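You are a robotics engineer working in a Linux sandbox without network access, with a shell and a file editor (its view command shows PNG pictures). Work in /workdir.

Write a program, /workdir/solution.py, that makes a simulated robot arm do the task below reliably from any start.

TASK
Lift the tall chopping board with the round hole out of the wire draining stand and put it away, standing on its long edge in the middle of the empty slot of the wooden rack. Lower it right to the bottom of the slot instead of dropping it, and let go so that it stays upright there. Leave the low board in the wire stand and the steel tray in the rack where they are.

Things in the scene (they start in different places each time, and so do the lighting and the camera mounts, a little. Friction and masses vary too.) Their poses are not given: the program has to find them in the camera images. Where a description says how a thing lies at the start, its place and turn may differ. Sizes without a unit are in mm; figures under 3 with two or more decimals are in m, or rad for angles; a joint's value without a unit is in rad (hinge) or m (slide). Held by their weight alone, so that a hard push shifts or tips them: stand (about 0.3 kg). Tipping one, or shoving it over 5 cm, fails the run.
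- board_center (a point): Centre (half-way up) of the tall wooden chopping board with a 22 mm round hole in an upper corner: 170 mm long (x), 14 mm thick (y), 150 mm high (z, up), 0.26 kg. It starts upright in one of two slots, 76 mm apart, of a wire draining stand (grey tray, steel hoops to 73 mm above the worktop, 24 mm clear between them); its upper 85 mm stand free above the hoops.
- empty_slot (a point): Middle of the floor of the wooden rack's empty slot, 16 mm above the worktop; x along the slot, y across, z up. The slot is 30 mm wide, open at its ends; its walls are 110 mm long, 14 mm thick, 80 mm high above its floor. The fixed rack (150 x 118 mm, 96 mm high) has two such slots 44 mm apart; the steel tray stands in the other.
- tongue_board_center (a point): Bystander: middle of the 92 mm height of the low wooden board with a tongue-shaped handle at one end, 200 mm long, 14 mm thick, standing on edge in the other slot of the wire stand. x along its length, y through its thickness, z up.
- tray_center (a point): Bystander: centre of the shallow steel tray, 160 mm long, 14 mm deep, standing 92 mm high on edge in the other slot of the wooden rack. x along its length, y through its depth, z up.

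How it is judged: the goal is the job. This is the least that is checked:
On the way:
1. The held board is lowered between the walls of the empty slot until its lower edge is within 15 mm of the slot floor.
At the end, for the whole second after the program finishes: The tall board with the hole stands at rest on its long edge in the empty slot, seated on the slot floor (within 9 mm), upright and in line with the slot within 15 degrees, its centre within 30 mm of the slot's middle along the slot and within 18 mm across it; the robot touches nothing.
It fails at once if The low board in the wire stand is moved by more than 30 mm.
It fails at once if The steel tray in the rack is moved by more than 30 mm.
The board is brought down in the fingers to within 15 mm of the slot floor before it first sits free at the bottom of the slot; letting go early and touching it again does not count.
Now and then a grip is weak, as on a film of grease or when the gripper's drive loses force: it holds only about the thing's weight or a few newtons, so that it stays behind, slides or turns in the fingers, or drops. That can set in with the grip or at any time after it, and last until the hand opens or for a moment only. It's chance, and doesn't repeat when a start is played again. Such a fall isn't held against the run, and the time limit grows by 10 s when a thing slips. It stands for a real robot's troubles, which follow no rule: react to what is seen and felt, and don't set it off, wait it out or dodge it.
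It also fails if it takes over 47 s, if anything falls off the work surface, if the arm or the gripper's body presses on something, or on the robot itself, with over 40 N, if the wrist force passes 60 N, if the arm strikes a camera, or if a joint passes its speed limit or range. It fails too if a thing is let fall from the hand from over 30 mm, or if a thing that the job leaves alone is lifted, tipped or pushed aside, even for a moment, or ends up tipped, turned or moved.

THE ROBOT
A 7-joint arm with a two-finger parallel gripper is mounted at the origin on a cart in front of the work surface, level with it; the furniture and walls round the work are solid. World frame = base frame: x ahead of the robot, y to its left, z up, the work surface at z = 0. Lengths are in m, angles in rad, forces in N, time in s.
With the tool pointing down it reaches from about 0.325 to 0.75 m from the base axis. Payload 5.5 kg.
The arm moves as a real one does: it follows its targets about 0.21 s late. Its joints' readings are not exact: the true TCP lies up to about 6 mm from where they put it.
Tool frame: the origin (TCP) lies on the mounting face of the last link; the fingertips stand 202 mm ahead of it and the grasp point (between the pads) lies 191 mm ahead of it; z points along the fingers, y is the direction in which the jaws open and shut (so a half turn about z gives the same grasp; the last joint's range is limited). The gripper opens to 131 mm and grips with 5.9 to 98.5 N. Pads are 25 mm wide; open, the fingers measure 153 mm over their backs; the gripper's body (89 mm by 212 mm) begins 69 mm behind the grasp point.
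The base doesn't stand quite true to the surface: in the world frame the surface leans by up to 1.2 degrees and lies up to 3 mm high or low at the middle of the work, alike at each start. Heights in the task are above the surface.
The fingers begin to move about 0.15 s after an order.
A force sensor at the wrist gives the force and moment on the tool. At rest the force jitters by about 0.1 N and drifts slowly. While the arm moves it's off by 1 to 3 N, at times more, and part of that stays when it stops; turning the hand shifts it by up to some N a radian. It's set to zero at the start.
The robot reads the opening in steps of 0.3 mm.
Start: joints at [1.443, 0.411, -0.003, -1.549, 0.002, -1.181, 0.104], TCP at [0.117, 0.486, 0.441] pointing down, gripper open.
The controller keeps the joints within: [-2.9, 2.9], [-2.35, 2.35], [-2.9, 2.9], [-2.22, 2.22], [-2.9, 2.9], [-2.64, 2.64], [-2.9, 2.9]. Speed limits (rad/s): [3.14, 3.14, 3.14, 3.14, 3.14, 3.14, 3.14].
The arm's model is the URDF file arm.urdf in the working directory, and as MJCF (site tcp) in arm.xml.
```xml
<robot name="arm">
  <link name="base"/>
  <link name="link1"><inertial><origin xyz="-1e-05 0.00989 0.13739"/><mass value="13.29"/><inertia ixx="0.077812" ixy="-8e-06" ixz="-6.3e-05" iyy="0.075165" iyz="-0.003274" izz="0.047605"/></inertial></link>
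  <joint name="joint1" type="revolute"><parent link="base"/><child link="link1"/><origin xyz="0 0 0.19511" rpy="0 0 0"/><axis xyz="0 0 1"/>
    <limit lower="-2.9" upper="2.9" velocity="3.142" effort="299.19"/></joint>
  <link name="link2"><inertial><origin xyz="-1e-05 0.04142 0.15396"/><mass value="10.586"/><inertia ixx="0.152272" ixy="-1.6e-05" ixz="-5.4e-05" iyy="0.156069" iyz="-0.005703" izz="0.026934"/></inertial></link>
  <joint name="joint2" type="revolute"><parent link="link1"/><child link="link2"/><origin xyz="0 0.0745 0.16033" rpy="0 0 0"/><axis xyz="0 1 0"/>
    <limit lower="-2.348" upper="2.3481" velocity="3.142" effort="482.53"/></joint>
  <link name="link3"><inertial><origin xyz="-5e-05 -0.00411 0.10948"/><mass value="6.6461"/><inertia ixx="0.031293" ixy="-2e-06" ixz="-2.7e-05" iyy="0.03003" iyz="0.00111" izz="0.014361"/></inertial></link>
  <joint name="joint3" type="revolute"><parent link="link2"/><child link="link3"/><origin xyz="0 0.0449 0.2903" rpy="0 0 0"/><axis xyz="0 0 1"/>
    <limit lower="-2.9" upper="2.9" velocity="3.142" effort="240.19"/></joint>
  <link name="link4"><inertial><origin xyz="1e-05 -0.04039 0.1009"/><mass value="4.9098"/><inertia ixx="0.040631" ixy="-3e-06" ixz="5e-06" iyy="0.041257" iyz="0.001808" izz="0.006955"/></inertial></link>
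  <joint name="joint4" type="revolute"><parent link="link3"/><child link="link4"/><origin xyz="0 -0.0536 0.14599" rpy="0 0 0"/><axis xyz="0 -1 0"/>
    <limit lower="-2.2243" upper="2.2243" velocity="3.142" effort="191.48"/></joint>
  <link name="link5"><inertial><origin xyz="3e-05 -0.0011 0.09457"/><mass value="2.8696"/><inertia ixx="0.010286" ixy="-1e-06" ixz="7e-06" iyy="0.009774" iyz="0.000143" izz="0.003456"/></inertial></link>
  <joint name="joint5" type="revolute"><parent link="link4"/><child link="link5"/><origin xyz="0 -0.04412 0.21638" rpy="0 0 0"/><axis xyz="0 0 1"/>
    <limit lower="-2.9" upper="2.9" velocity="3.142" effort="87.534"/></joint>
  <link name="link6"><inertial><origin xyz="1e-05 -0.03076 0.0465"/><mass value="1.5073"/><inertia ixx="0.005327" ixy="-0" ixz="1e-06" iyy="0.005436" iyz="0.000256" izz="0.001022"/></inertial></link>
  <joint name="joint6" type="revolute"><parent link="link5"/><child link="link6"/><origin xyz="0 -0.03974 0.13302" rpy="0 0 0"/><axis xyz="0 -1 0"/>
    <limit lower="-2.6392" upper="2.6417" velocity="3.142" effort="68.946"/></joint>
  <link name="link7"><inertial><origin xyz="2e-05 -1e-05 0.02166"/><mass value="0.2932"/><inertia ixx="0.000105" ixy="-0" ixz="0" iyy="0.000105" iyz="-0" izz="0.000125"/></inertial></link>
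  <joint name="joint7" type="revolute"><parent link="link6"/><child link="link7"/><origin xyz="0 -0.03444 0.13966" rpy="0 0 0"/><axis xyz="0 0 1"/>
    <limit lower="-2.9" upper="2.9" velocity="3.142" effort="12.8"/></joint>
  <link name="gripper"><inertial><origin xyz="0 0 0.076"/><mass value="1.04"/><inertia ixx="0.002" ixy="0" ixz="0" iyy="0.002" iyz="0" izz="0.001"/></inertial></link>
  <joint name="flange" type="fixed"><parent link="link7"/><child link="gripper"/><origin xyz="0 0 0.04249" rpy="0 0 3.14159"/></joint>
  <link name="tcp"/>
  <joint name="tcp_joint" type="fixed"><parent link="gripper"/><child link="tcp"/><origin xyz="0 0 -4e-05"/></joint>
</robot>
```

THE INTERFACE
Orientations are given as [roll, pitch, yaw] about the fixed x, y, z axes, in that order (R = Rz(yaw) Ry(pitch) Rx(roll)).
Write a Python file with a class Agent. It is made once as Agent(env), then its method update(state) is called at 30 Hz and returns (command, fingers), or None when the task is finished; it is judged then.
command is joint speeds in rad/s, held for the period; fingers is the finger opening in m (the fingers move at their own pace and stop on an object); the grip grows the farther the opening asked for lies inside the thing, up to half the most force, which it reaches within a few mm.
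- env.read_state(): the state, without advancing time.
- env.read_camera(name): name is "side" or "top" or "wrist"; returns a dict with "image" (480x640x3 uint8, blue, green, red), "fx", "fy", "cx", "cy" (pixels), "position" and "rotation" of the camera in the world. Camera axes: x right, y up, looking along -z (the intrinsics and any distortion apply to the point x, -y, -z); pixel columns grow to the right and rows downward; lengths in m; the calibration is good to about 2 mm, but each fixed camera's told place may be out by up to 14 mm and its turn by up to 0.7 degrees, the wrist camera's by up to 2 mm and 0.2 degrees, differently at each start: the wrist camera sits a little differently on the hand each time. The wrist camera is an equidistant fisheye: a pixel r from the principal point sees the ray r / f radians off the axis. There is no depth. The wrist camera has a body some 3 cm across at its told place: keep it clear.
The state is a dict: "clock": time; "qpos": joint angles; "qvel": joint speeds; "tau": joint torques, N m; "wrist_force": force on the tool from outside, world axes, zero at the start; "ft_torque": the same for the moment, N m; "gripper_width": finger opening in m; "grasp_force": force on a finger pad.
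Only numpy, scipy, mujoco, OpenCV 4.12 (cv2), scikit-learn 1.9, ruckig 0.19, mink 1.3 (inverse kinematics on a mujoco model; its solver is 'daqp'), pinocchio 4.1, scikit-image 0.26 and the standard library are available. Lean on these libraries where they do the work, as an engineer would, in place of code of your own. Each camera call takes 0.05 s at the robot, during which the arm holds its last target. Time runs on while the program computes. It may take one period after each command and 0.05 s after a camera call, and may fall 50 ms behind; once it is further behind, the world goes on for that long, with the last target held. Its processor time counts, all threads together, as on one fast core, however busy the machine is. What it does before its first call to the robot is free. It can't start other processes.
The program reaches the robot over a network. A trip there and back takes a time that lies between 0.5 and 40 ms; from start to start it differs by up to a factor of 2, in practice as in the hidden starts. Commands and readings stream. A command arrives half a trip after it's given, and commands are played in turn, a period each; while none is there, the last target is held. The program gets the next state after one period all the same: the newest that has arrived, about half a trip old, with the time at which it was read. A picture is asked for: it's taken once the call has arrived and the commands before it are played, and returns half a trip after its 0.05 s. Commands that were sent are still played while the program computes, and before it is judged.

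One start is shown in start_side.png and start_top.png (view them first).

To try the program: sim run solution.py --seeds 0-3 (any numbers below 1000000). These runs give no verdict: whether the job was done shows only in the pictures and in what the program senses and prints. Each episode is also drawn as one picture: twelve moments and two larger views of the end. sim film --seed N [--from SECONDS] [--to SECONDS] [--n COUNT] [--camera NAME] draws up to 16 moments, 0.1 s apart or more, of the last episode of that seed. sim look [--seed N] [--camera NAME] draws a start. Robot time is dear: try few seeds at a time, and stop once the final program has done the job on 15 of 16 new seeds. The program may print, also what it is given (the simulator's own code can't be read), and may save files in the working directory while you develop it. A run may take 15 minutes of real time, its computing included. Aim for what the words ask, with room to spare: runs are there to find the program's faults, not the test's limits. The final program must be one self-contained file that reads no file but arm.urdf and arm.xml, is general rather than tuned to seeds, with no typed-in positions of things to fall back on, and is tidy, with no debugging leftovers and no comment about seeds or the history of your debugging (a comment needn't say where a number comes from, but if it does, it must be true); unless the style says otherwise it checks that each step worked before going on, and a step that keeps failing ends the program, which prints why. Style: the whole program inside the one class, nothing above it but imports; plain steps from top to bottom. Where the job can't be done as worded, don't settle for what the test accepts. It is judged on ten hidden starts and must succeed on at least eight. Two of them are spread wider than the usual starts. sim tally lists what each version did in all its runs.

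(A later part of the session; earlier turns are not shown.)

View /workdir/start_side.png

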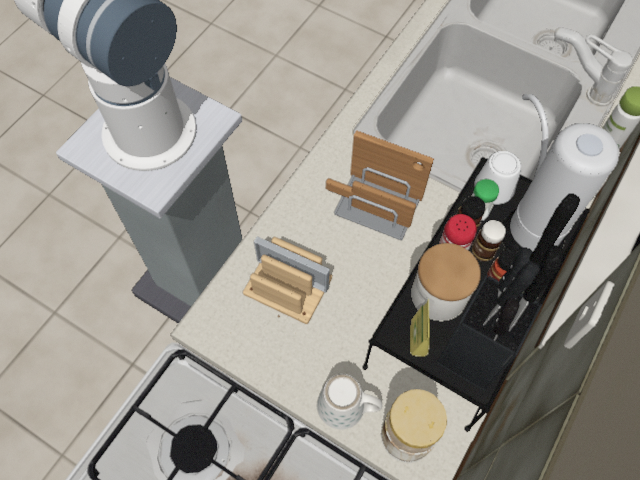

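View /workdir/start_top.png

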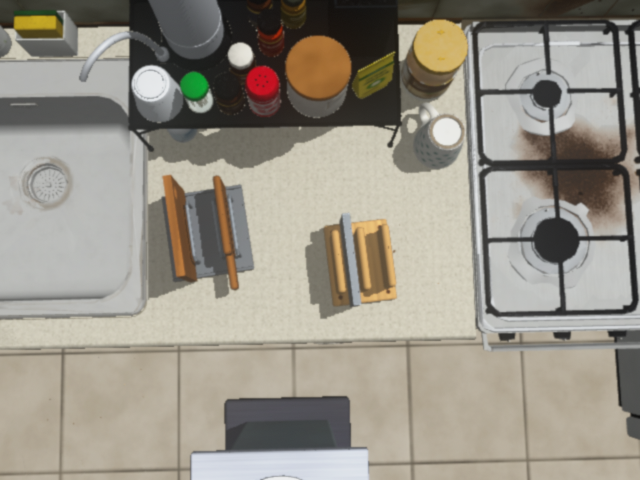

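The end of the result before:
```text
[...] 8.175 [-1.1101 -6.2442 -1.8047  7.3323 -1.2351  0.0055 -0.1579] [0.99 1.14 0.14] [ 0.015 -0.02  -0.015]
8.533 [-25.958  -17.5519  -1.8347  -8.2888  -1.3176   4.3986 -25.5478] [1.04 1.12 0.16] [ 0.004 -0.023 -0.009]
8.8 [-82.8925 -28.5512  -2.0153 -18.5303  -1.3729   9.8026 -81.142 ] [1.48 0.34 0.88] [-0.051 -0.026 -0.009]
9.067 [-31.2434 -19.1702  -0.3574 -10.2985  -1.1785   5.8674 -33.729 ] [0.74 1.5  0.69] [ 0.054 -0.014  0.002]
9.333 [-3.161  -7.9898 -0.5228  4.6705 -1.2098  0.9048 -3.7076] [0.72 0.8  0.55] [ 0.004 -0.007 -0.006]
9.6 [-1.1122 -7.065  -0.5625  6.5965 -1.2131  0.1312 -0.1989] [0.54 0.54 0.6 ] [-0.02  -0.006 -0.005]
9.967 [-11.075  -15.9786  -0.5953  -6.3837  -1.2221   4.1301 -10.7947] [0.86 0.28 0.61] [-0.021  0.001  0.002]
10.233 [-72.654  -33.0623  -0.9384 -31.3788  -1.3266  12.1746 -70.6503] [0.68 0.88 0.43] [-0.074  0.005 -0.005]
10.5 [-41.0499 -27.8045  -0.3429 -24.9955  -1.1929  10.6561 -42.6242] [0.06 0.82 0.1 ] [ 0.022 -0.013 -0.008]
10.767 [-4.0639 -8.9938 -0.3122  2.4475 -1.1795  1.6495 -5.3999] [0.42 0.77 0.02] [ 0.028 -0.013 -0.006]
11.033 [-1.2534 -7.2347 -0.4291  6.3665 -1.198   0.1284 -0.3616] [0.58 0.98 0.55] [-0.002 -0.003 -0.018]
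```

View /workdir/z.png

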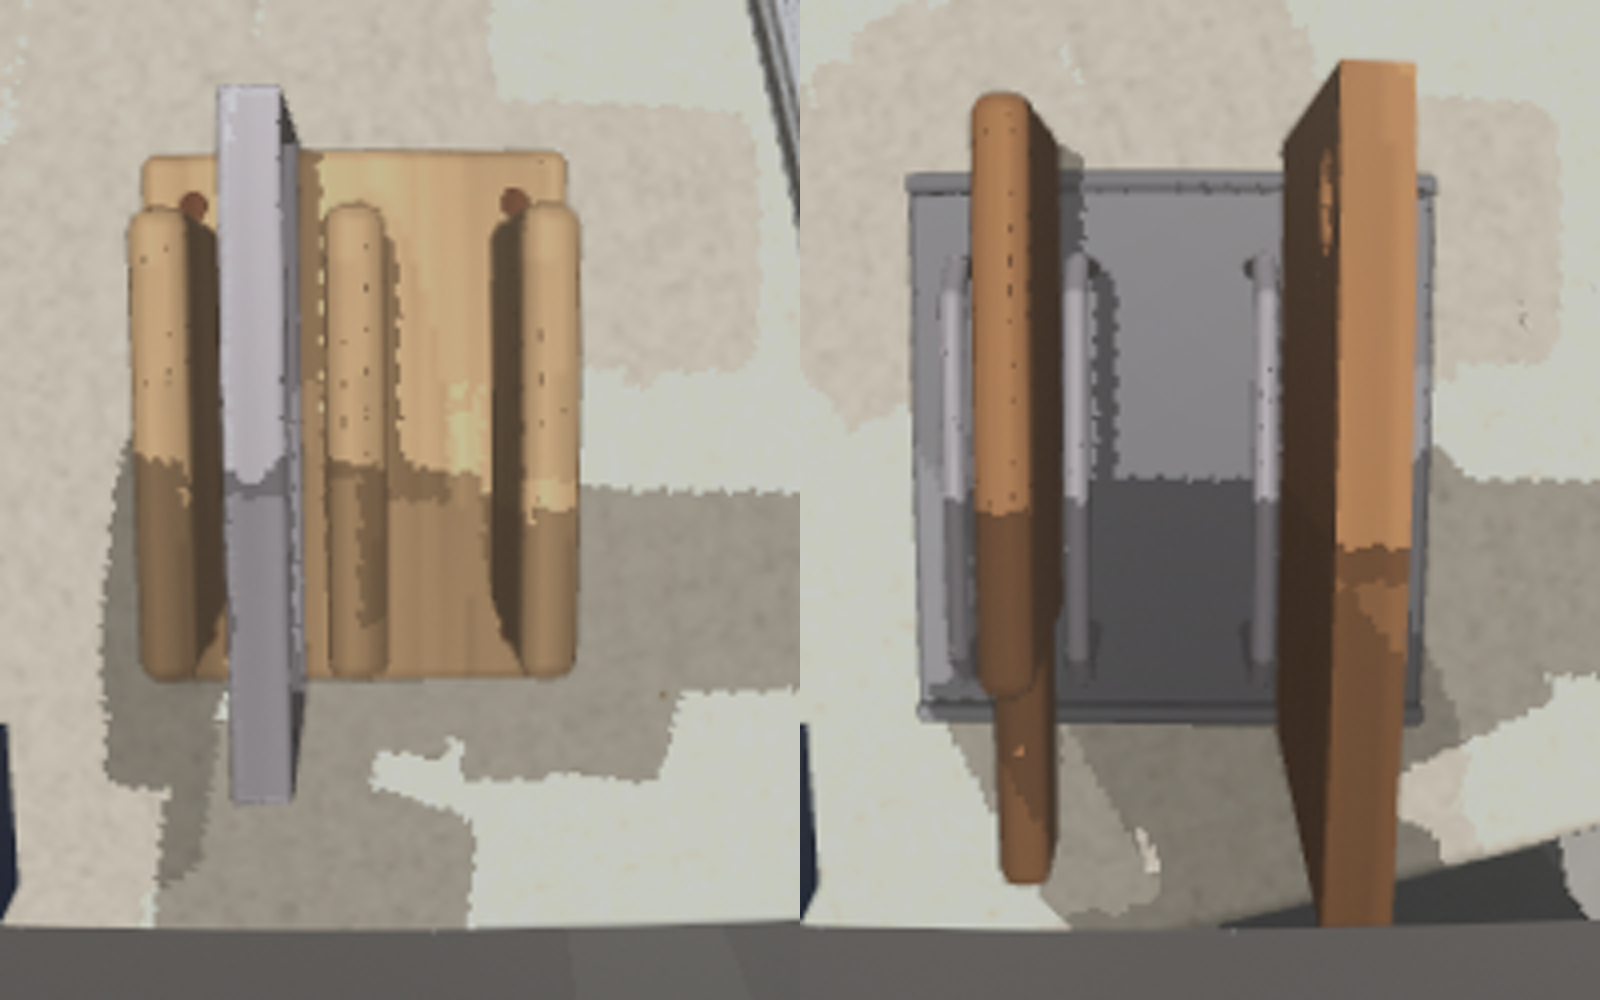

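```bash
cd /workdir; cat > v3.py <<'E'
import pickle,glob,cv2,numpy as np
rows=[]
for f in sorted(glob.glob('data/p_*.pkl')):
    pics,log=pickle.load(open(f,'rb'))
    W=[c for c in pics if c['name']=='wrist']
    for c in (W[2],):
        im=c['image'][40:330]; g=np.log(cv2.GaussianBlur(im,(3,3),.6).astype(float)+6)
        rb=g[...,2]-g[...,0]; rg=g[...,2]-g[...,1]
        print(np.median(rb),np.median(rg))
        rb-=np.median(rb); rg-=np.median(rg)
        cm=lambda a:cv2.applyColorMap(np.clip(a*255,0,255).astype('u1'),cv2.COLORMAP_TURBO)
        rows.append(np.hstack([im,cm(rb/1.2),cm(rg/.6)]))
cv2.imwrite('z.png',np.vstack(rows))
E
python v3.py
```

View /workdir/z.png

```text
0.10227884912041851 0.033006296468170326
0.09483410267083858 0.027150989065950704
0.0492710490067827 0.015384918839479234
```

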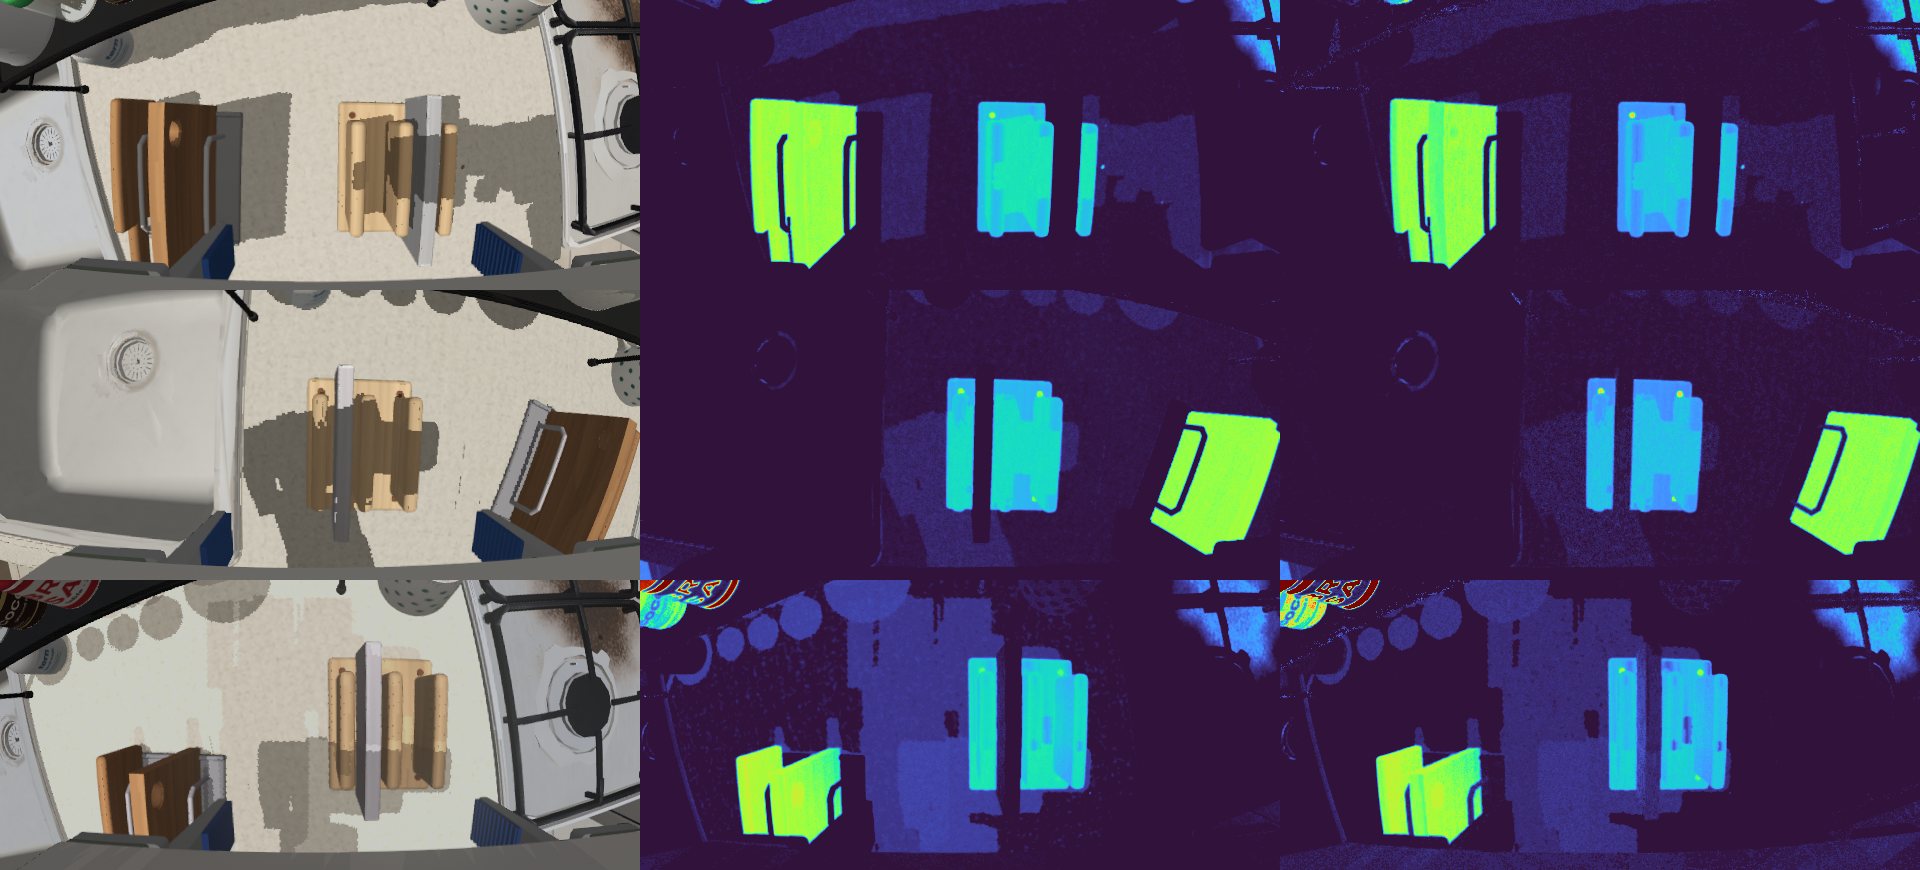

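```bash
cd /workdir; cat > solution.py <<'E'
from itertools import combinations, product
from types import SimpleNamespace

import cv2
import mink
import mujoco
import numpy as np
from ruckig import InputParameter, OutputParameter, Result, Ruckig
from scipy.optimize import least_squares
from scipy.spatial.transform import Rotation
from skimage.measure import find_contours


class Agent:
    """Moves the tall chopping board from the wire stand to the rack's empty slot.

    A pose is [x, y, z, roll, pitch, yaw]. The board's origin is the middle of its top
    edge and the rack's is the middle of its underside. The hand's origin is the grasp
    point, with z up and the jaws opening along y; its place is [x, y, z, yaw].
    Steps that take time are generators which yield one joint speed command a period.
    """

    PERIOD = 1 / 30
    GRASP_POINT = 0.191
    FINGERTIP = 0.011
    WIDE_OPEN, AROUND_BOARD, JUST_OPEN, SHUT = 0.131, 0.056, 0.028, 0.0

    BOARD_LENGTH, BOARD_THICKNESS, BOARD_HEIGHT = 0.170, 0.014, 0.150
    BOARD_TOP_IN_STAND = 0.158
    RACK_LENGTH, RACK_WIDTH = 0.150, 0.118
    SLOT_FLOOR, WALL_TOP, TRAY_TOP, SLOT_PITCH = 0.016, 0.096, 0.108, 0.044
    # Shapes are lists of boxes, each given by its x, y and z range.
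    BOARD = [((-0.085, 0.085), (-0.007, 0.007), (-0.150, 0.0))]
    RACK = [((-0.075, 0.075), (-0.059, 0.059), (0.0, 0.016))] + [
        ((-0.055, 0.055), (y - 0.007, y + 0.007), (0.016, 0.094)) for y in (-0.044, 0.0, 0.044)]

    GRIP_DEPTH = 0.042
    LOOK_HEIGHT = 0.255
    CLEARANCE = 0.025
    ATTEMPTS = 5

    def __init__(self, env):
        self.env = env
        model = mujoco.MjModel.from_xml_path("arm.xml")
        self.commanded = mink.Configuration(model)
        self.measured = mink.Configuration(model)
        self.tcp_task = mink.FrameTask("tcp", "site", position_cost=1.0, orientation_cost=1.0)
        self.elbow_task = mink.PostureTask(model, cost=[0, 0, 0.03, 0, 0, 0, 0])
        self.elbow_task.set_target(np.zeros(7))
        self.limits = [mink.ConfigurationLimit(model),
                       mink.VelocityLimit(model, {f"joint{i}": 2.2 for i in range(1, 8)})]
        self.fingers = self.WIDE_OPEN
        self.state = None
        self.camera_on_hand = None
        self.steps = self.job()

    def update(self, state):
        self.state = state
        try:
            return next(self.steps), self.fingers
        except StopIteration:
            print("Done: the board stands in the slot.")
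        except RuntimeError as reason:
            print(f"Stopped: {reason}.")
        return None

    # ---------------------------------------------------------------- the job

    def job(self):
        self.commanded.update(self.state["qpos"])
        stand, rack = self.find_stand_and_rack()
        slot = yield from self.measure_slot(rack, stand)
        board = yield from self.measure_tall_board(stand)

        for _ in range(self.ATTEMPTS):
            seated = False
            grip = yield from self.pick_up(board, slot)
            if grip is not None:
                seated = yield from self.put_in_slot(grip, slot)
            yield from self.let_go()
            board = yield from self.find_board_again(board, slot)
            if seated and self.stands_in_slot(board, slot):
                return
            print("The board is not put away yet: gripping it afresh.")
        raise RuntimeError(f"the board was not put away in {self.ATTEMPTS} attempts")

    def find_stand_and_rack(self):
        """Rough poses of the wire stand and of the rack, from the top camera."""
        for _ in range(3):
            view = self.take_picture("top")
            boards = self.find_boards(view)
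            if boards is not None:
                stand = np.mean(boards, axis=0)
                rack = self.find_rack(view, stand)
                if rack is not None:
                    return stand, rack
        raise RuntimeError("the top camera does not show both the boards and the rack")

    def measure_slot(self, rough, stand):
        """Pose of the middle of the empty slot's floor, from three wrist pictures."""
        for _ in range(2):
            views = [(yield from self.look_at(rough))]
            rack = self.find_rack(views[0], stand)
            if rack is None:
                continue
            for side in (0.045, -0.045):
                views.append((yield from self.look_at(rack, side)))
            rack, match = self.fit(self.RACK, rack, [0.05, 0.05, 0.004, 0.012, 0.012, 0.3], views)
            slots = [self.shifted(rack, [0, side * self.SLOT_PITCH / 2, self.SLOT_FLOOR])
                     for side in (-1, 1)]
            steel = [self.steel_share(slot, rack, views) for slot in slots]
            if match > 0.45 and max(steel) - min(steel) > 0.2:
                return slots[np.argmin(steel)]
        raise RuntimeError("the wrist camera cannot make out the rack's empty slot")

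    def measure_tall_board(self, stand):
        """Pose of whichever board in the stand has the tall one's outline."""
        for _ in range(2):
            views = [(yield from self.look_at(stand))]
            boards = self.find_boards(views[0])
            if boards is None:
                continue
            for board in boards:
                views.append((yield from self.look_at(board)))
            fits = [self.fit(self.BOARD, board, [0.05, 0.05, 0.004, 0.05, 0.012, 0.3], views)
                    for board in boards]
            board, match = max(fits, key=lambda fit: fit[1])
            if match > 0.5 and abs(board[2] - self.BOARD_TOP_IN_STAND) < 0.015:
                return board
        raise RuntimeError("the wrist camera cannot make out the tall board")

    def pick_up(self, board, slot):
        """Grip the board and lift it. Returns its pose in the hand, or None if it slipped."""
        # A leaning board is righted by the jaws, so they close over its lower part.
        x, y = self.shifted(board, [0, 0, -0.110])[:2]
        x, y = np.array([x, y]) + self.along(board) * (self.along(board) @ (board[:2] - [x, y]))
        place = np.array([x, y, board[2] - self.GRIP_DEPTH, board[5]])
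        in_rack = self.is_over_slot(board, slot)
        self.fingers = self.AROUND_BOARD
        yield from self.move(self.raised(place, self.GRIP_DEPTH + 0.035))
        yield from self.settle()
        if not (yield from self.move(place, speed=0.10, force_limit=8.0)):
            print("The fingers met something on the way down.")
            return None
        yield from self.settle()
        yield from self.set_fingers(self.SHUT)
        if not self.is_holding():
            print("The fingers did not close on the board.")
            return None
        guess = [0, 0, self.GRIP_DEPTH, 0, board[4], 0]
        grip, match = self.fit(self.BOARD, guess, [0.003, 0.003, 0.001, 0.005, 0.005, 0.005],
                               [self.picture_in_hand()], held=True)
        if match < 0.3:
            print("The board is not seen between the fingers.")
            return None

        carry = slot[2] - self.SLOT_FLOOR + self.TRAY_TOP + self.CLEARANCE + self.hang(grip)
        for height in [place[2] + 0.025] + ([] if in_rack else [carry]):
            yield from self.move([x, y, height, place[3]], speed=0.2, holding=True)
            yield from self.settle(0.3)
            now = self.check_grip(grip)
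            if now is None:
                print("The board slipped out of the fingers.")
                return None
            if abs(self.hang(now) - self.hang(grip)) > 0.005:
                print("The board is slipping: setting it back down.")
                yield from self.set_down(place[2] + self.hang(now) - self.hang(grip), place)
                return None
        return grip

    def put_in_slot(self, grip, slot):
        """Carry the board to the slot and lower it. True if it was held to the bottom."""
        place = self.place_for(grip, slot)
        yield from self.move([*place[:2], self.target()[2], place[3]], holding=True)
        yield from self.settle(0.3)
        grip = self.check_grip(grip)
        if grip is None:
            print("The board slipped out of the fingers.")
            return False
        place = self.place_for(grip, slot)
        mouth = place[2] + self.WALL_TOP - self.SLOT_FLOOR
        if self.target()[2] > mouth:
            yield from self.move([*place[:2], mouth + 0.008, place[3]], speed=0.12, holding=True)
            entered = yield from self.move([*place[:2], mouth - 0.012, place[3]], speed=0.03,
                                           force_limit=7.0, holding=True)
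            if not entered and self.is_holding():
                raise RuntimeError("the board does not enter the slot")
        yield from self.set_down(place[2], place)
        grip = self.check_grip(grip)
        return grip is not None and abs(self.hand()[2] - self.hang(grip) - slot[2]) < 0.008

    def set_down(self, height, place):
        """Lower the held board until it touches, which is expected at this hand height."""
        place = np.array([*place[:2], height, place[3]])
        if (yield from self.move(self.raised(place, 0.007), speed=0.09, force_limit=7.0,
                                 holding=True)):
            yield from self.settle(0.3)
            yield from self.move(self.raised(place, -0.007), speed=0.008, force_limit=2.5,
                                 holding=True)
        yield from self.settle(0.3)

    def let_go(self):
        """Open the fingers a little and draw them straight up off the board."""
        yield from self.set_fingers(max(self.JUST_OPEN, self.fingers))
        if self.state["gripper_width"] < self.JUST_OPEN - 0.004:
            raise RuntimeError("the fingers do not open")
        x, y, z, yaw = self.target()
        yield from self.move([x, y, max(z, self.LOOK_HEIGHT - 0.04), yaw], speed=0.15)
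        self.fingers = self.WIDE_OPEN

    def find_board_again(self, last, slot):
        """Pose of the board after letting go: in the slot or where it was picked up."""
        guesses = [self.shifted(slot, [0, 0, self.BOARD_HEIGHT]), last]
        hand = self.hand()
        guesses.sort(key=lambda guess: np.linalg.norm(guess[:2] - hand[:2]))
        for guess in guesses:
            views = []
            for side in (0.025, -0.025):
                views.append((yield from self.look_at(guess, side)))
            fits = [self.fit(self.BOARD, self.leaned(guess, lean), [0.03, 0.02, 0.005, 0.1, 0.03, 0.1],
                             views, held=True) for lean in (0.0, -0.1, 0.1)]
            board, match = max(fits, key=lambda fit: fit[1])
            if match > 0.5:
                return board
        raise RuntimeError("the board has fallen and stands neither in the stand nor in the rack")

    # ---------------------------------------------------------------- checks

    def is_holding(self):
        return abs(self.state["gripper_width"] - self.BOARD_THICKNESS) < 0.005

    def check_grip(self, grip):
        """The board's pose in the hand now, or None if it is no longer held."""
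        if not self.is_holding():
            return None
        now, match = self.fit(self.BOARD, grip, [0.01, 0.0002, 0.02, 0.002, 0.2, 0.002],
                              [self.picture_in_hand()], held=True)
        return now if match > 0.3 else grip

    def is_over_slot(self, board, slot):
        along, across, _ = self.local(slot, self.shifted(board, [0, 0, -self.BOARD_HEIGHT / 2]))
        return abs(along) < 0.07 and abs(across) < 0.016

    def stands_in_slot(self, board, slot):
        along, across, up = self.local(slot, self.shifted(board, [0, 0, -self.BOARD_HEIGHT / 2]))
        return (abs(along) < 0.015 and abs(across) < 0.013 and abs(up - self.BOARD_HEIGHT / 2) < 0.008
                and np.all(np.abs(board[3:] - slot[3:]) < 0.22))

    # ---------------------------------------------------------------- geometry

    @staticmethod
    def turn(pose):
        return Rotation.from_euler("xyz", pose[3:]).as_matrix()

    @staticmethod
    def along(pose):
        return np.array([np.cos(pose[5]), np.sin(pose[5])])

    @staticmethod
    def raised(place, rise):
        return np.asarray(place) + [0, 0, rise, 0]

    def shifted(self, pose, offset):
        """The pose moved by an offset given in its own axes."""
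        return np.concatenate([pose[:3] + self.turn(pose) @ offset, pose[3:]])

    def local(self, frame, pose):
        return self.turn(frame).T @ (pose[:3] - frame[:3])

    def leaned(self, board, lean):
        """The board's pose with this lean, turned about its lower edge."""
        foot = self.shifted(board, [0, 0, -self.BOARD_HEIGHT])
        foot[3] = lean
        return self.shifted(foot, [0, 0, self.BOARD_HEIGHT])

    def corners(self, shape, pose):
        return np.array([list(product(*box)) for box in shape]) @ self.turn(pose).T + pose[:3]

    def hang(self, grip):
        """How far the held board's lowest corner hangs below the grasp point."""
        return -self.corners(self.BOARD, grip)[..., 2].min()

    def place_for(self, grip, slot):
        """The hand's place that stands the held board in the middle of the slot."""
        yaw = slot[5] - grip[5]
        centre = self.shifted(grip, [0, 0, -self.BOARD_HEIGHT / 2])
        offset = Rotation.from_euler("z", yaw).apply([centre[0], grip[1], 0])
        middle = self.shifted(slot, [0, 0, (self.WALL_TOP - self.SLOT_FLOOR) / 2])
        return np.array([*(middle[:2] - offset[:2]), slot[2] + self.hang(grip), yaw])

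    # ---------------------------------------------------------------- seeing

    def take_picture(self, name):
        """A view: the camera's pose and optics, and how wood-coloured each pixel is."""
        shot = self.env.read_camera(name)
        colour = np.log(cv2.GaussianBlur(shot["image"].astype(np.float32), (3, 3), 0.6) + 6)
        return SimpleNamespace(
            wood=colour[..., 2] - colour[..., 0], fisheye=name == "wrist",
            focal=np.array([shot["fx"], -shot["fy"]]), centre=np.array([shot["cx"], shot["cy"]]),
            position=np.array(shot["position"]),
            rotation=Rotation.from_euler("xyz", shot["rotation"]).as_matrix())

    def look_at(self, pose, side=0.0):
        """Take a wrist picture from above the pose, this far to its left."""
        over = Rotation.from_euler("z", pose[5]).apply([-0.062, side - 0.023, 0])
        yield from self.move([*(pose[:2] + over[:2]), self.LOOK_HEIGHT, pose[5]])
        yield from self.settle()
        view = self.take_picture("wrist")
        if self.camera_on_hand is None:
            yield from self.settle(0.3)
            self.commanded.update(self.state["qpos"])
            view = self.take_picture("wrist")
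            position, rotation = self.hand_frame(self.commanded)
            self.camera_on_hand = rotation.T @ (view.position - position), rotation.T @ view.rotation
        return view

    def picture_in_hand(self):
        """A wrist view whose camera pose is given in the hand's frame."""
        view = self.take_picture("wrist")
        view.position, view.rotation = self.camera_on_hand
        return view

    @staticmethod
    def flatten(view, pixels):
        """Where the rays of these (column, row) pixels cross the plane 1 m before the camera."""
        flat = (pixels - view.centre) / view.focal
        if view.fisheye:
            angle = np.linalg.norm(flat, axis=-1, keepdims=True) + 1e-9
            flat = flat * np.tan(angle) / angle
        return flat

    @staticmethod
    def project(view, points):
        """World points on the plane 1 m before the camera."""
        seen = (points - view.position) @ view.rotation
        return seen[..., :2] / -seen[..., 2:]

    def wood_at(self, view, points):
        flat = self.project(view, points)
        radius = np.linalg.norm(flat, axis=-1, keepdims=True) + 1e-9
        pixels = flat * np.arctan(radius) / radius * view.focal + view.centre
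        column, row = np.clip(np.rint(pixels), 0, [639, 479]).astype(int).T
        return view.wood[row, column]

    def on_level(self, view, pixels, height):
        """World x, y of these pixels, taken to show things at this height."""
        rays = np.column_stack([self.flatten(view, pixels), -np.ones(len(pixels))]) @ view.rotation.T
        return view.position[:2] + rays[:, :2] * (height - view.position[2]) / rays[:, 2:]

    @staticmethod
    def rectangle(points):
        """The smallest rectangle round the points, with its yaw along the longer side."""
        centre, (length, width), degrees = cv2.minAreaRect(points.astype(np.float32))
        if width > length:
            length, width, degrees = width, length, degrees + 90
        return SimpleNamespace(points=points, centre=np.array(centre), length=length, width=width,
                               yaw=np.radians((degrees + 90) % 180 - 90))

    def wood_patches(self, view, contrast, height):
        """Patches within the arm's reach that are this much more wood-coloured than the rest."""
        mask = (view.wood > np.median(view.wood[::4, ::4]) + contrast).astype(np.uint8)
        patches = []
        for outline in cv2.findContours(mask, cv2.RETR_EXTERNAL, cv2.CHAIN_APPROX_SIMPLE)[0]:
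            if cv2.contourArea(outline) > 100:
                patch = self.rectangle(self.on_level(view, outline[:, 0].astype(float), height))
                inside = cv2.drawContours(np.zeros_like(mask), [outline], 0, 1, cv2.FILLED)
                patch.wood = cv2.mean(view.wood, inside)[0]
                if 0.3 < np.linalg.norm(patch.centre) < 0.75:
                    patches.append(patch)
        return patches

    def find_boards(self, view):
        """Rough poses of the two boards: the reddest pair of strips lying side by side."""
        for contrast in (0.4, 0.3, 0.55):
            strips = [patch for patch in self.wood_patches(view, contrast, 0.11)
                      if 0.15 < patch.length < 0.28 and patch.width < 0.065]
            pairs = [(a, b) for a, b in combinations(strips, 2) if abs(a.yaw - b.yaw) < 0.25
                     and 0.05 < np.linalg.norm(a.centre - b.centre) < 0.125]
            if pairs:
                pair = max(pairs, key=lambda pair: pair[0].wood + pair[1].wood)
                return [np.array([*strip.centre, self.BOARD_TOP_IN_STAND, 0, 0, strip.yaw])
                        for strip in sorted(pair, key=lambda strip: strip.centre[1])]
        return None

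    def find_rack(self, view, stand):
        """Rough pose of the rack: wood of its size, which the tray may cut in two."""
        best, least = None, 0.05
        for contrast in (0.2, 0.3, 0.4):
            patches = [patch for patch in self.wood_patches(view, contrast, 0.03)
                       if np.linalg.norm(patch.centre - stand[:2]) > 0.11 and patch.length > 0.09]
            for patch in patches:
                near = [other.points for other in patches
                        if np.linalg.norm(other.centre - patch.centre) < 0.095]
                whole = self.rectangle(np.vstack(near))
                misfit = abs(whole.length - self.RACK_LENGTH) + abs(whole.width - self.RACK_WIDTH)
                if misfit < least:
                    best, least = np.array([*whole.centre, 0, 0, 0, whole.yaw]), misfit
        return best

    def wood_level(self, view, shape, pose):
        """How wood-coloured the shape's top faces look."""
        points = np.vstack([np.linspace((x[0], np.mean(y), z[1]), (x[1], np.mean(y), z[1]), 30)
                            for x, y, z in shape])
        points = np.vstack([points + [0, side, 0] for side in (-0.008, 0, 0.008)])
        return np.percentile(self.wood_at(view, points @ self.turn(pose).T + pose[:3]), 85)

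    def steel_share(self, slot, rack, views):
        """The share of the slot's mouth, at the tray's height, that is not wood-coloured."""
        grid = product(np.linspace(-0.04, 0.04, 9), np.linspace(-0.011, 0.011, 12),
                       [self.TRAY_TOP - self.SLOT_FLOOR])
        points = np.array(list(grid)) @ self.turn(slot).T + slot[:3]
        return np.mean([self.wood_at(view, points)
                        < (self.wood_level(view, self.RACK, rack) + np.median(view.wood)) / 2
                        for view in views])

    def outside(self, view, corners, points):
        """How many pixels each flattened point lies outside the outline of these boxes."""
        distances = []
        for flat in self.project(view, corners):
            hull = flat[cv2.convexHull(flat.astype(np.float32), returnPoints=False)[:, 0]]
            sides = np.roll(hull, -1, axis=0) - hull
            normals = sides[:, ::-1] * [1, -1] / np.linalg.norm(sides, axis=1, keepdims=True)
            distances.append((points @ normals.T - (hull * normals).sum(axis=1)).max(axis=1))
        return np.min(distances, axis=0) * view.focal[0]

    def fit(self, shape, guess, spread, views, held=False):
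        """Fit the shape's outline to the edges of the wood in the wrist views.

        `spread` says how far each figure of the guess may be out. Returns the pose and the
        share of the nearby wood edges that it explains.
        """
        pose = guess = np.array(guess, dtype=float)
        edges = []
        for view in views:
            level = self.wood_level(view, shape, guess)
            threshold = level - 0.15 if held else (level + np.median(view.wood)) / 2
            outlines = [line[::3, ::-1] for line in find_contours(view.wood, threshold) if len(line) > 40]
            if not outlines:
                return guess, 0.0
            edges.append(self.flatten(view, np.vstack(outlines)))

        def misses(pose, edges):
            corners = self.corners(shape, pose)
            return [self.outside(view, corners, points) for view, points in zip(views, edges)]

        for reach, scale in ((18, 4.0), (8, 1.5), (3, 0.7)):
            near = [points[np.abs(miss) < reach] for points, miss in zip(edges, misses(pose, edges))]

            def cost(step):
                miss = np.concatenate(misses(guess + step * spread, near)) / scale
                return np.concatenate([np.sign(miss) * np.sqrt(np.log1p(miss ** 2)), 2 * step])

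            step = least_squares(cost, (pose - guess) / spread, ftol=1e-3, max_nfev=15).x
            pose = guess + step * spread
        miss = np.abs(np.concatenate(misses(pose, edges)))
        return pose, np.sum(miss < 1.5) / max(np.sum(miss < 18), 100)

    # ---------------------------------------------------------------- moving

    def hand_frame(self, arm):
        tcp = arm.get_transform_frame_to_world("tcp", "site")
        rotation = tcp.rotation().as_matrix()
        return tcp.translation() + self.GRASP_POINT * rotation[:, 2], rotation * [1, -1, -1]

    def place_of(self, arm):
        position, rotation = self.hand_frame(arm)
        return np.array([*position, np.arctan2(rotation[1, 0], rotation[0, 0])])

    def hand(self):
        """Where the hand is."""
        self.measured.update(self.state["qpos"])
        return self.place_of(self.measured)

    def target(self):
        """Where the hand has been told to be."""
        return self.place_of(self.commanded)

    def step_to(self, place):
        """The joint speeds that bring the hand's target to this place in one period."""
        down = mink.SO3.from_rpy_radians(np.pi, 0, place[3])
        tcp = np.array([place[0], place[1], place[2] + self.GRASP_POINT])
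        self.tcp_task.set_target(mink.SE3.from_rotation_and_translation(down, tcp))
        before = self.commanded.q.copy()
        for _ in range(2):
            speeds = mink.solve_ik(self.commanded, [self.tcp_task, self.elbow_task], self.PERIOD / 2,
                                   "daqp", damping=1e-6, limits=self.limits)
            self.commanded.integrate_inplace(speeds, self.PERIOD / 2)
        return (self.commanded.q - before) / self.PERIOD

    def move(self, place, speed=0.35, force_limit=None, holding=False):
        """Move the hand smoothly, swinging round the base. False if it stopped on the way.

        It stops when the upward force grows by the limit or when a held board is lost.
        """
        def polar(place):
            return [np.hypot(place[0], place[1]), np.arctan2(place[1], place[0]), place[2], place[3]]

        planner, plan, point = Ruckig(4, self.PERIOD), InputParameter(4), OutputParameter(4)
        plan.current_position, plan.target_position = polar(self.target()), polar(place)
        plan.max_velocity = [speed, 3 * speed, speed, 1.5]
        plan.max_acceleration = [1.0, 2.2, 0.8, 4.0]
        plan.max_jerk = [6.0, 13.0, 5.0, 25.0]
        force_before = self.state["wrist_force"][2]
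        working = True
        while working:
            working = planner.update(plan, point) == Result.Working
            point.pass_to_input(plan)
            radius, bearing, z, yaw = point.new_position
            yield self.step_to([radius * np.cos(bearing), radius * np.sin(bearing), z, yaw])
            if force_limit and self.state["wrist_force"][2] - force_before > force_limit:
                yield self.step_to([*self.target()[:2], self.hand()[2], yaw])
                return False
            if holding and not self.is_holding():
                return False
        if np.linalg.norm(self.target()[:3] - place[:3]) > 0.003:
            raise RuntimeError("a place that the hand must go to is out of reach")
        return True

    def settle(self, seconds=0.45):
        """Let the arm, which follows late, come to rest."""
        for _ in range(round(seconds / self.PERIOD)):
            yield np.zeros(7)

    def set_fingers(self, opening):
        """Order an opening and wait until the fingers have stopped."""
        self.fingers = opening
        yield from self.settle(0.3)
        for _ in range(20):
            before = self.state["gripper_width"]
            yield from self.settle(0.1)
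            if abs(self.state["gripper_width"] - before) < 0.0005:
                return
E
cat > off.py <<'E'
import pickle,glob,cv2,numpy as np,time
from solution import Agent
np.set_printoptions(precision=4,suppress=True,linewidth=190)
class Env:
    def read_camera(s,n): return s.c
e=Env(); A=Agent(e)
def V(c): e.c=c; return A.take_picture(c['name'])
if __name__=='__main__':
  for f in sorted(glob.glob('data/p_*.pkl')):
    pics,log=pickle.load(open(f,'rb')); v=[V(c) for c in pics]
    t=time.process_time();b=A.find_boards(v[1]); st=np.mean(b,0); r=A.find_rack(v[1],st); print(f,b,r,time.process_time()-t)
    r=A.find_rack(v[3],st);print(' rack0',r)
    t=time.process_time();r,m=A.fit(A.RACK,r,[0.05, 0.05, 0.004, 0.012, 0.012, 0.3],v[2:5]);print(' rack',r,m,time.process_time()-t)
    print([A.steel_share(A.shifted(r,[0,s*.022,.016]),r,v[2:5]) for s in (-1,1)])
    for b in A.find_boards(v[6]):
        t=time.process_time();print(' ',b,A.fit(A.BOARD,b,[0.05, 0.05, 0.004, 0.05, 0.012, 0.3],v[5:8]),time.process_time()-t)
  c=dict(pickle.load(open('data/probe.pkl','rb'))['top'],name='top')
  for i in range(1,13):
    c['image']=cv2.imread(f'pics/look_{i}.png'); v=V(c); b=A.find_boards(v); print(i,np.mean(b,0),A.find_rack(v,np.mean(b,0)))
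E
python off.py
```

```text
data/p_1799216104.pkl [array([ 0.5689,  0.0853,  0.158 ,  0.    ,  0.    , -0.2634]), array([ 0.5735,  0.1549,  0.158 ,  0.    ,  0.    , -0.2628])] [ 0.533  -0.122   0.      0.      0.     -0.2048] 0.0969574849999999
 rack0 [ 0.5155 -0.1335  0.      0.      0.     -0.2091]
 rack [ 0.5164 -0.1325 -0.0034 -0.0228  0.0023 -0.2076] 0.743421052631579 0.24382248100000004
[np.float64(0.8271604938271605), np.float64(0.015432098765432098)]
  [ 0.5515  0.0764  0.158   0.      0.     -0.2677] (array([ 0.5499,  0.078 ,  0.1555, -0.0297, -0.0178, -0.264 ]), np.float64(0.8080438756855576)) 0.14058485900000006
  [ 0.5721  0.1447  0.158   0.      0.     -0.263 ] (array([ 0.5678,  0.1419,  0.1681,  0.0389,  0.0047, -0.267 ]), np.float64(0.4194260485651214)) 0.13820880000000013
data/p_1799216105.pkl [array([ 0.525 , -0.2075,  0.158 ,  0.    ,  0.    , -0.2612]), array([ 0.5489, -0.1384,  0.158 ,  0.    ,  0.    , -0.2633])] [0.5618 0.0924 0.     0.     0.     0.0481] 0.07302410000000004
 rack0 [0.5618 0.1002 0.     0.     0.     0.0361]
 rack [ 0.5612  0.0962 -0.0062 -0.019   0.0052  0.038 ] 0.7542372881355932 0.25029143099999995
[np.float64(0.0), np.float64(0.8024691358024691)]
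  [ 0.5298 -0.2036  0.158   0.      0.     -0.2659] (array([ 0.5286, -0.1995,  0.1648, -0.0546, -0.0043, -0.2484]), np.float64(0.39663461538461536)) 0.22211115899999978
  [ 0.5432 -0.1308  0.158   0.      0.     -0.2659] (array([ 0.5394, -0.1289,  0.1584, -0.015 , -0.0017, -0.2648]), np.float64(0.708253358925144)) 0.17327372000000008
data/p_1799216107.pkl [array([ 0.478 ,  0.0173,  0.158 ,  0.    ,  0.    , -0.2718]), array([ 0.4823,  0.0894,  0.158 ,  0.    ,  0.    , -0.2857])] [ 0.5305 -0.2201  0.      0.      0.     -0.2261] 0.08198214799999981
 rack0 [ 0.5405 -0.2314  0.      0.      0.     -0.2076]
 rack [ 0.5397 -0.2316 -0.0034 -0.0165  0.0027 -0.2106] 0.7928571428571428 0.23107559899999952
[np.float64(0.0), np.float64(0.8117283950617284)]
  [ 0.4785  0.0089  0.158   0.      0.     -0.2607] (array([ 0.4825,  0.0094,  0.1544, -0.0341, -0.0054, -0.2605]), np.float64(0.6256)) 0.13211492000000025
  [ 0.4983  0.0788  0.158   0.      0.     -0.2529] (array([ 0.4987,  0.0726,  0.1704,  0.0501, -0.0005, -0.2752]), np.float64(0.31025957972805934)) 0.4526767600000001
1 [ 0.4713 -0.1424  0.158   0.      0.     -0.3736] [0.4269 0.1522 0.     0.     0.     0.2246]
2 [ 0.5382  0.1184  0.158   0.      0.     -0.254 ] [ 0.5024 -0.117   0.      0.      0.     -0.1916]
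3 [ 0.5156 -0.1583  0.158   0.      0.     -0.2687] [0.5416 0.1007 0.     0.     0.     0.0318]
4 [ 0.4412  0.0646  0.158   0.      0.     -0.2626] [ 0.4946 -0.2083  0.      0.      0.     -0.2022]
5 [ 0.4494 -0.1925  0.158   0.      0.     -0.0912] [ 0.4145  0.0395  0.      0.      0.     -0.1095]
6 [ 0.4578  0.1323  0.158   0.      0.     -0.0172] [ 0.4543 -0.2104  0.      0.      0.     -0.1024]
7 [ 0.5408 -0.1244  0.158   0.      0.      0.188 ] [ 0.4286  0.0632  0.      0.      0.     -0.1402]
8 [ 0.5355  0.1164  0.158   0.      0.     -0.0006] [ 0.4077 -0.2223  0.      0.      0.      0.1582]
9 [ 0.4892 -0.1832  0.158   0.      0.      0.4444] [0.4708 0.0681 0.     0.     0.     0.1083]
10 [ 0.4445  0.0375  0.158   0.      0.     -0.2703] [ 0.4739 -0.2155  0.      0.      0.     -0.1675]
11 [ 0.4099 -0.1635  0.158   0.      0.     -0.0271] [ 0.5042  0.0059  0.      0.      0.     -0.259 ]
12 [ 0.4438 -0.1953  0.158   0.      0.     -0.1322] [ 0.5837  0.0274  0.      0.      0.     -0.206 ]
```

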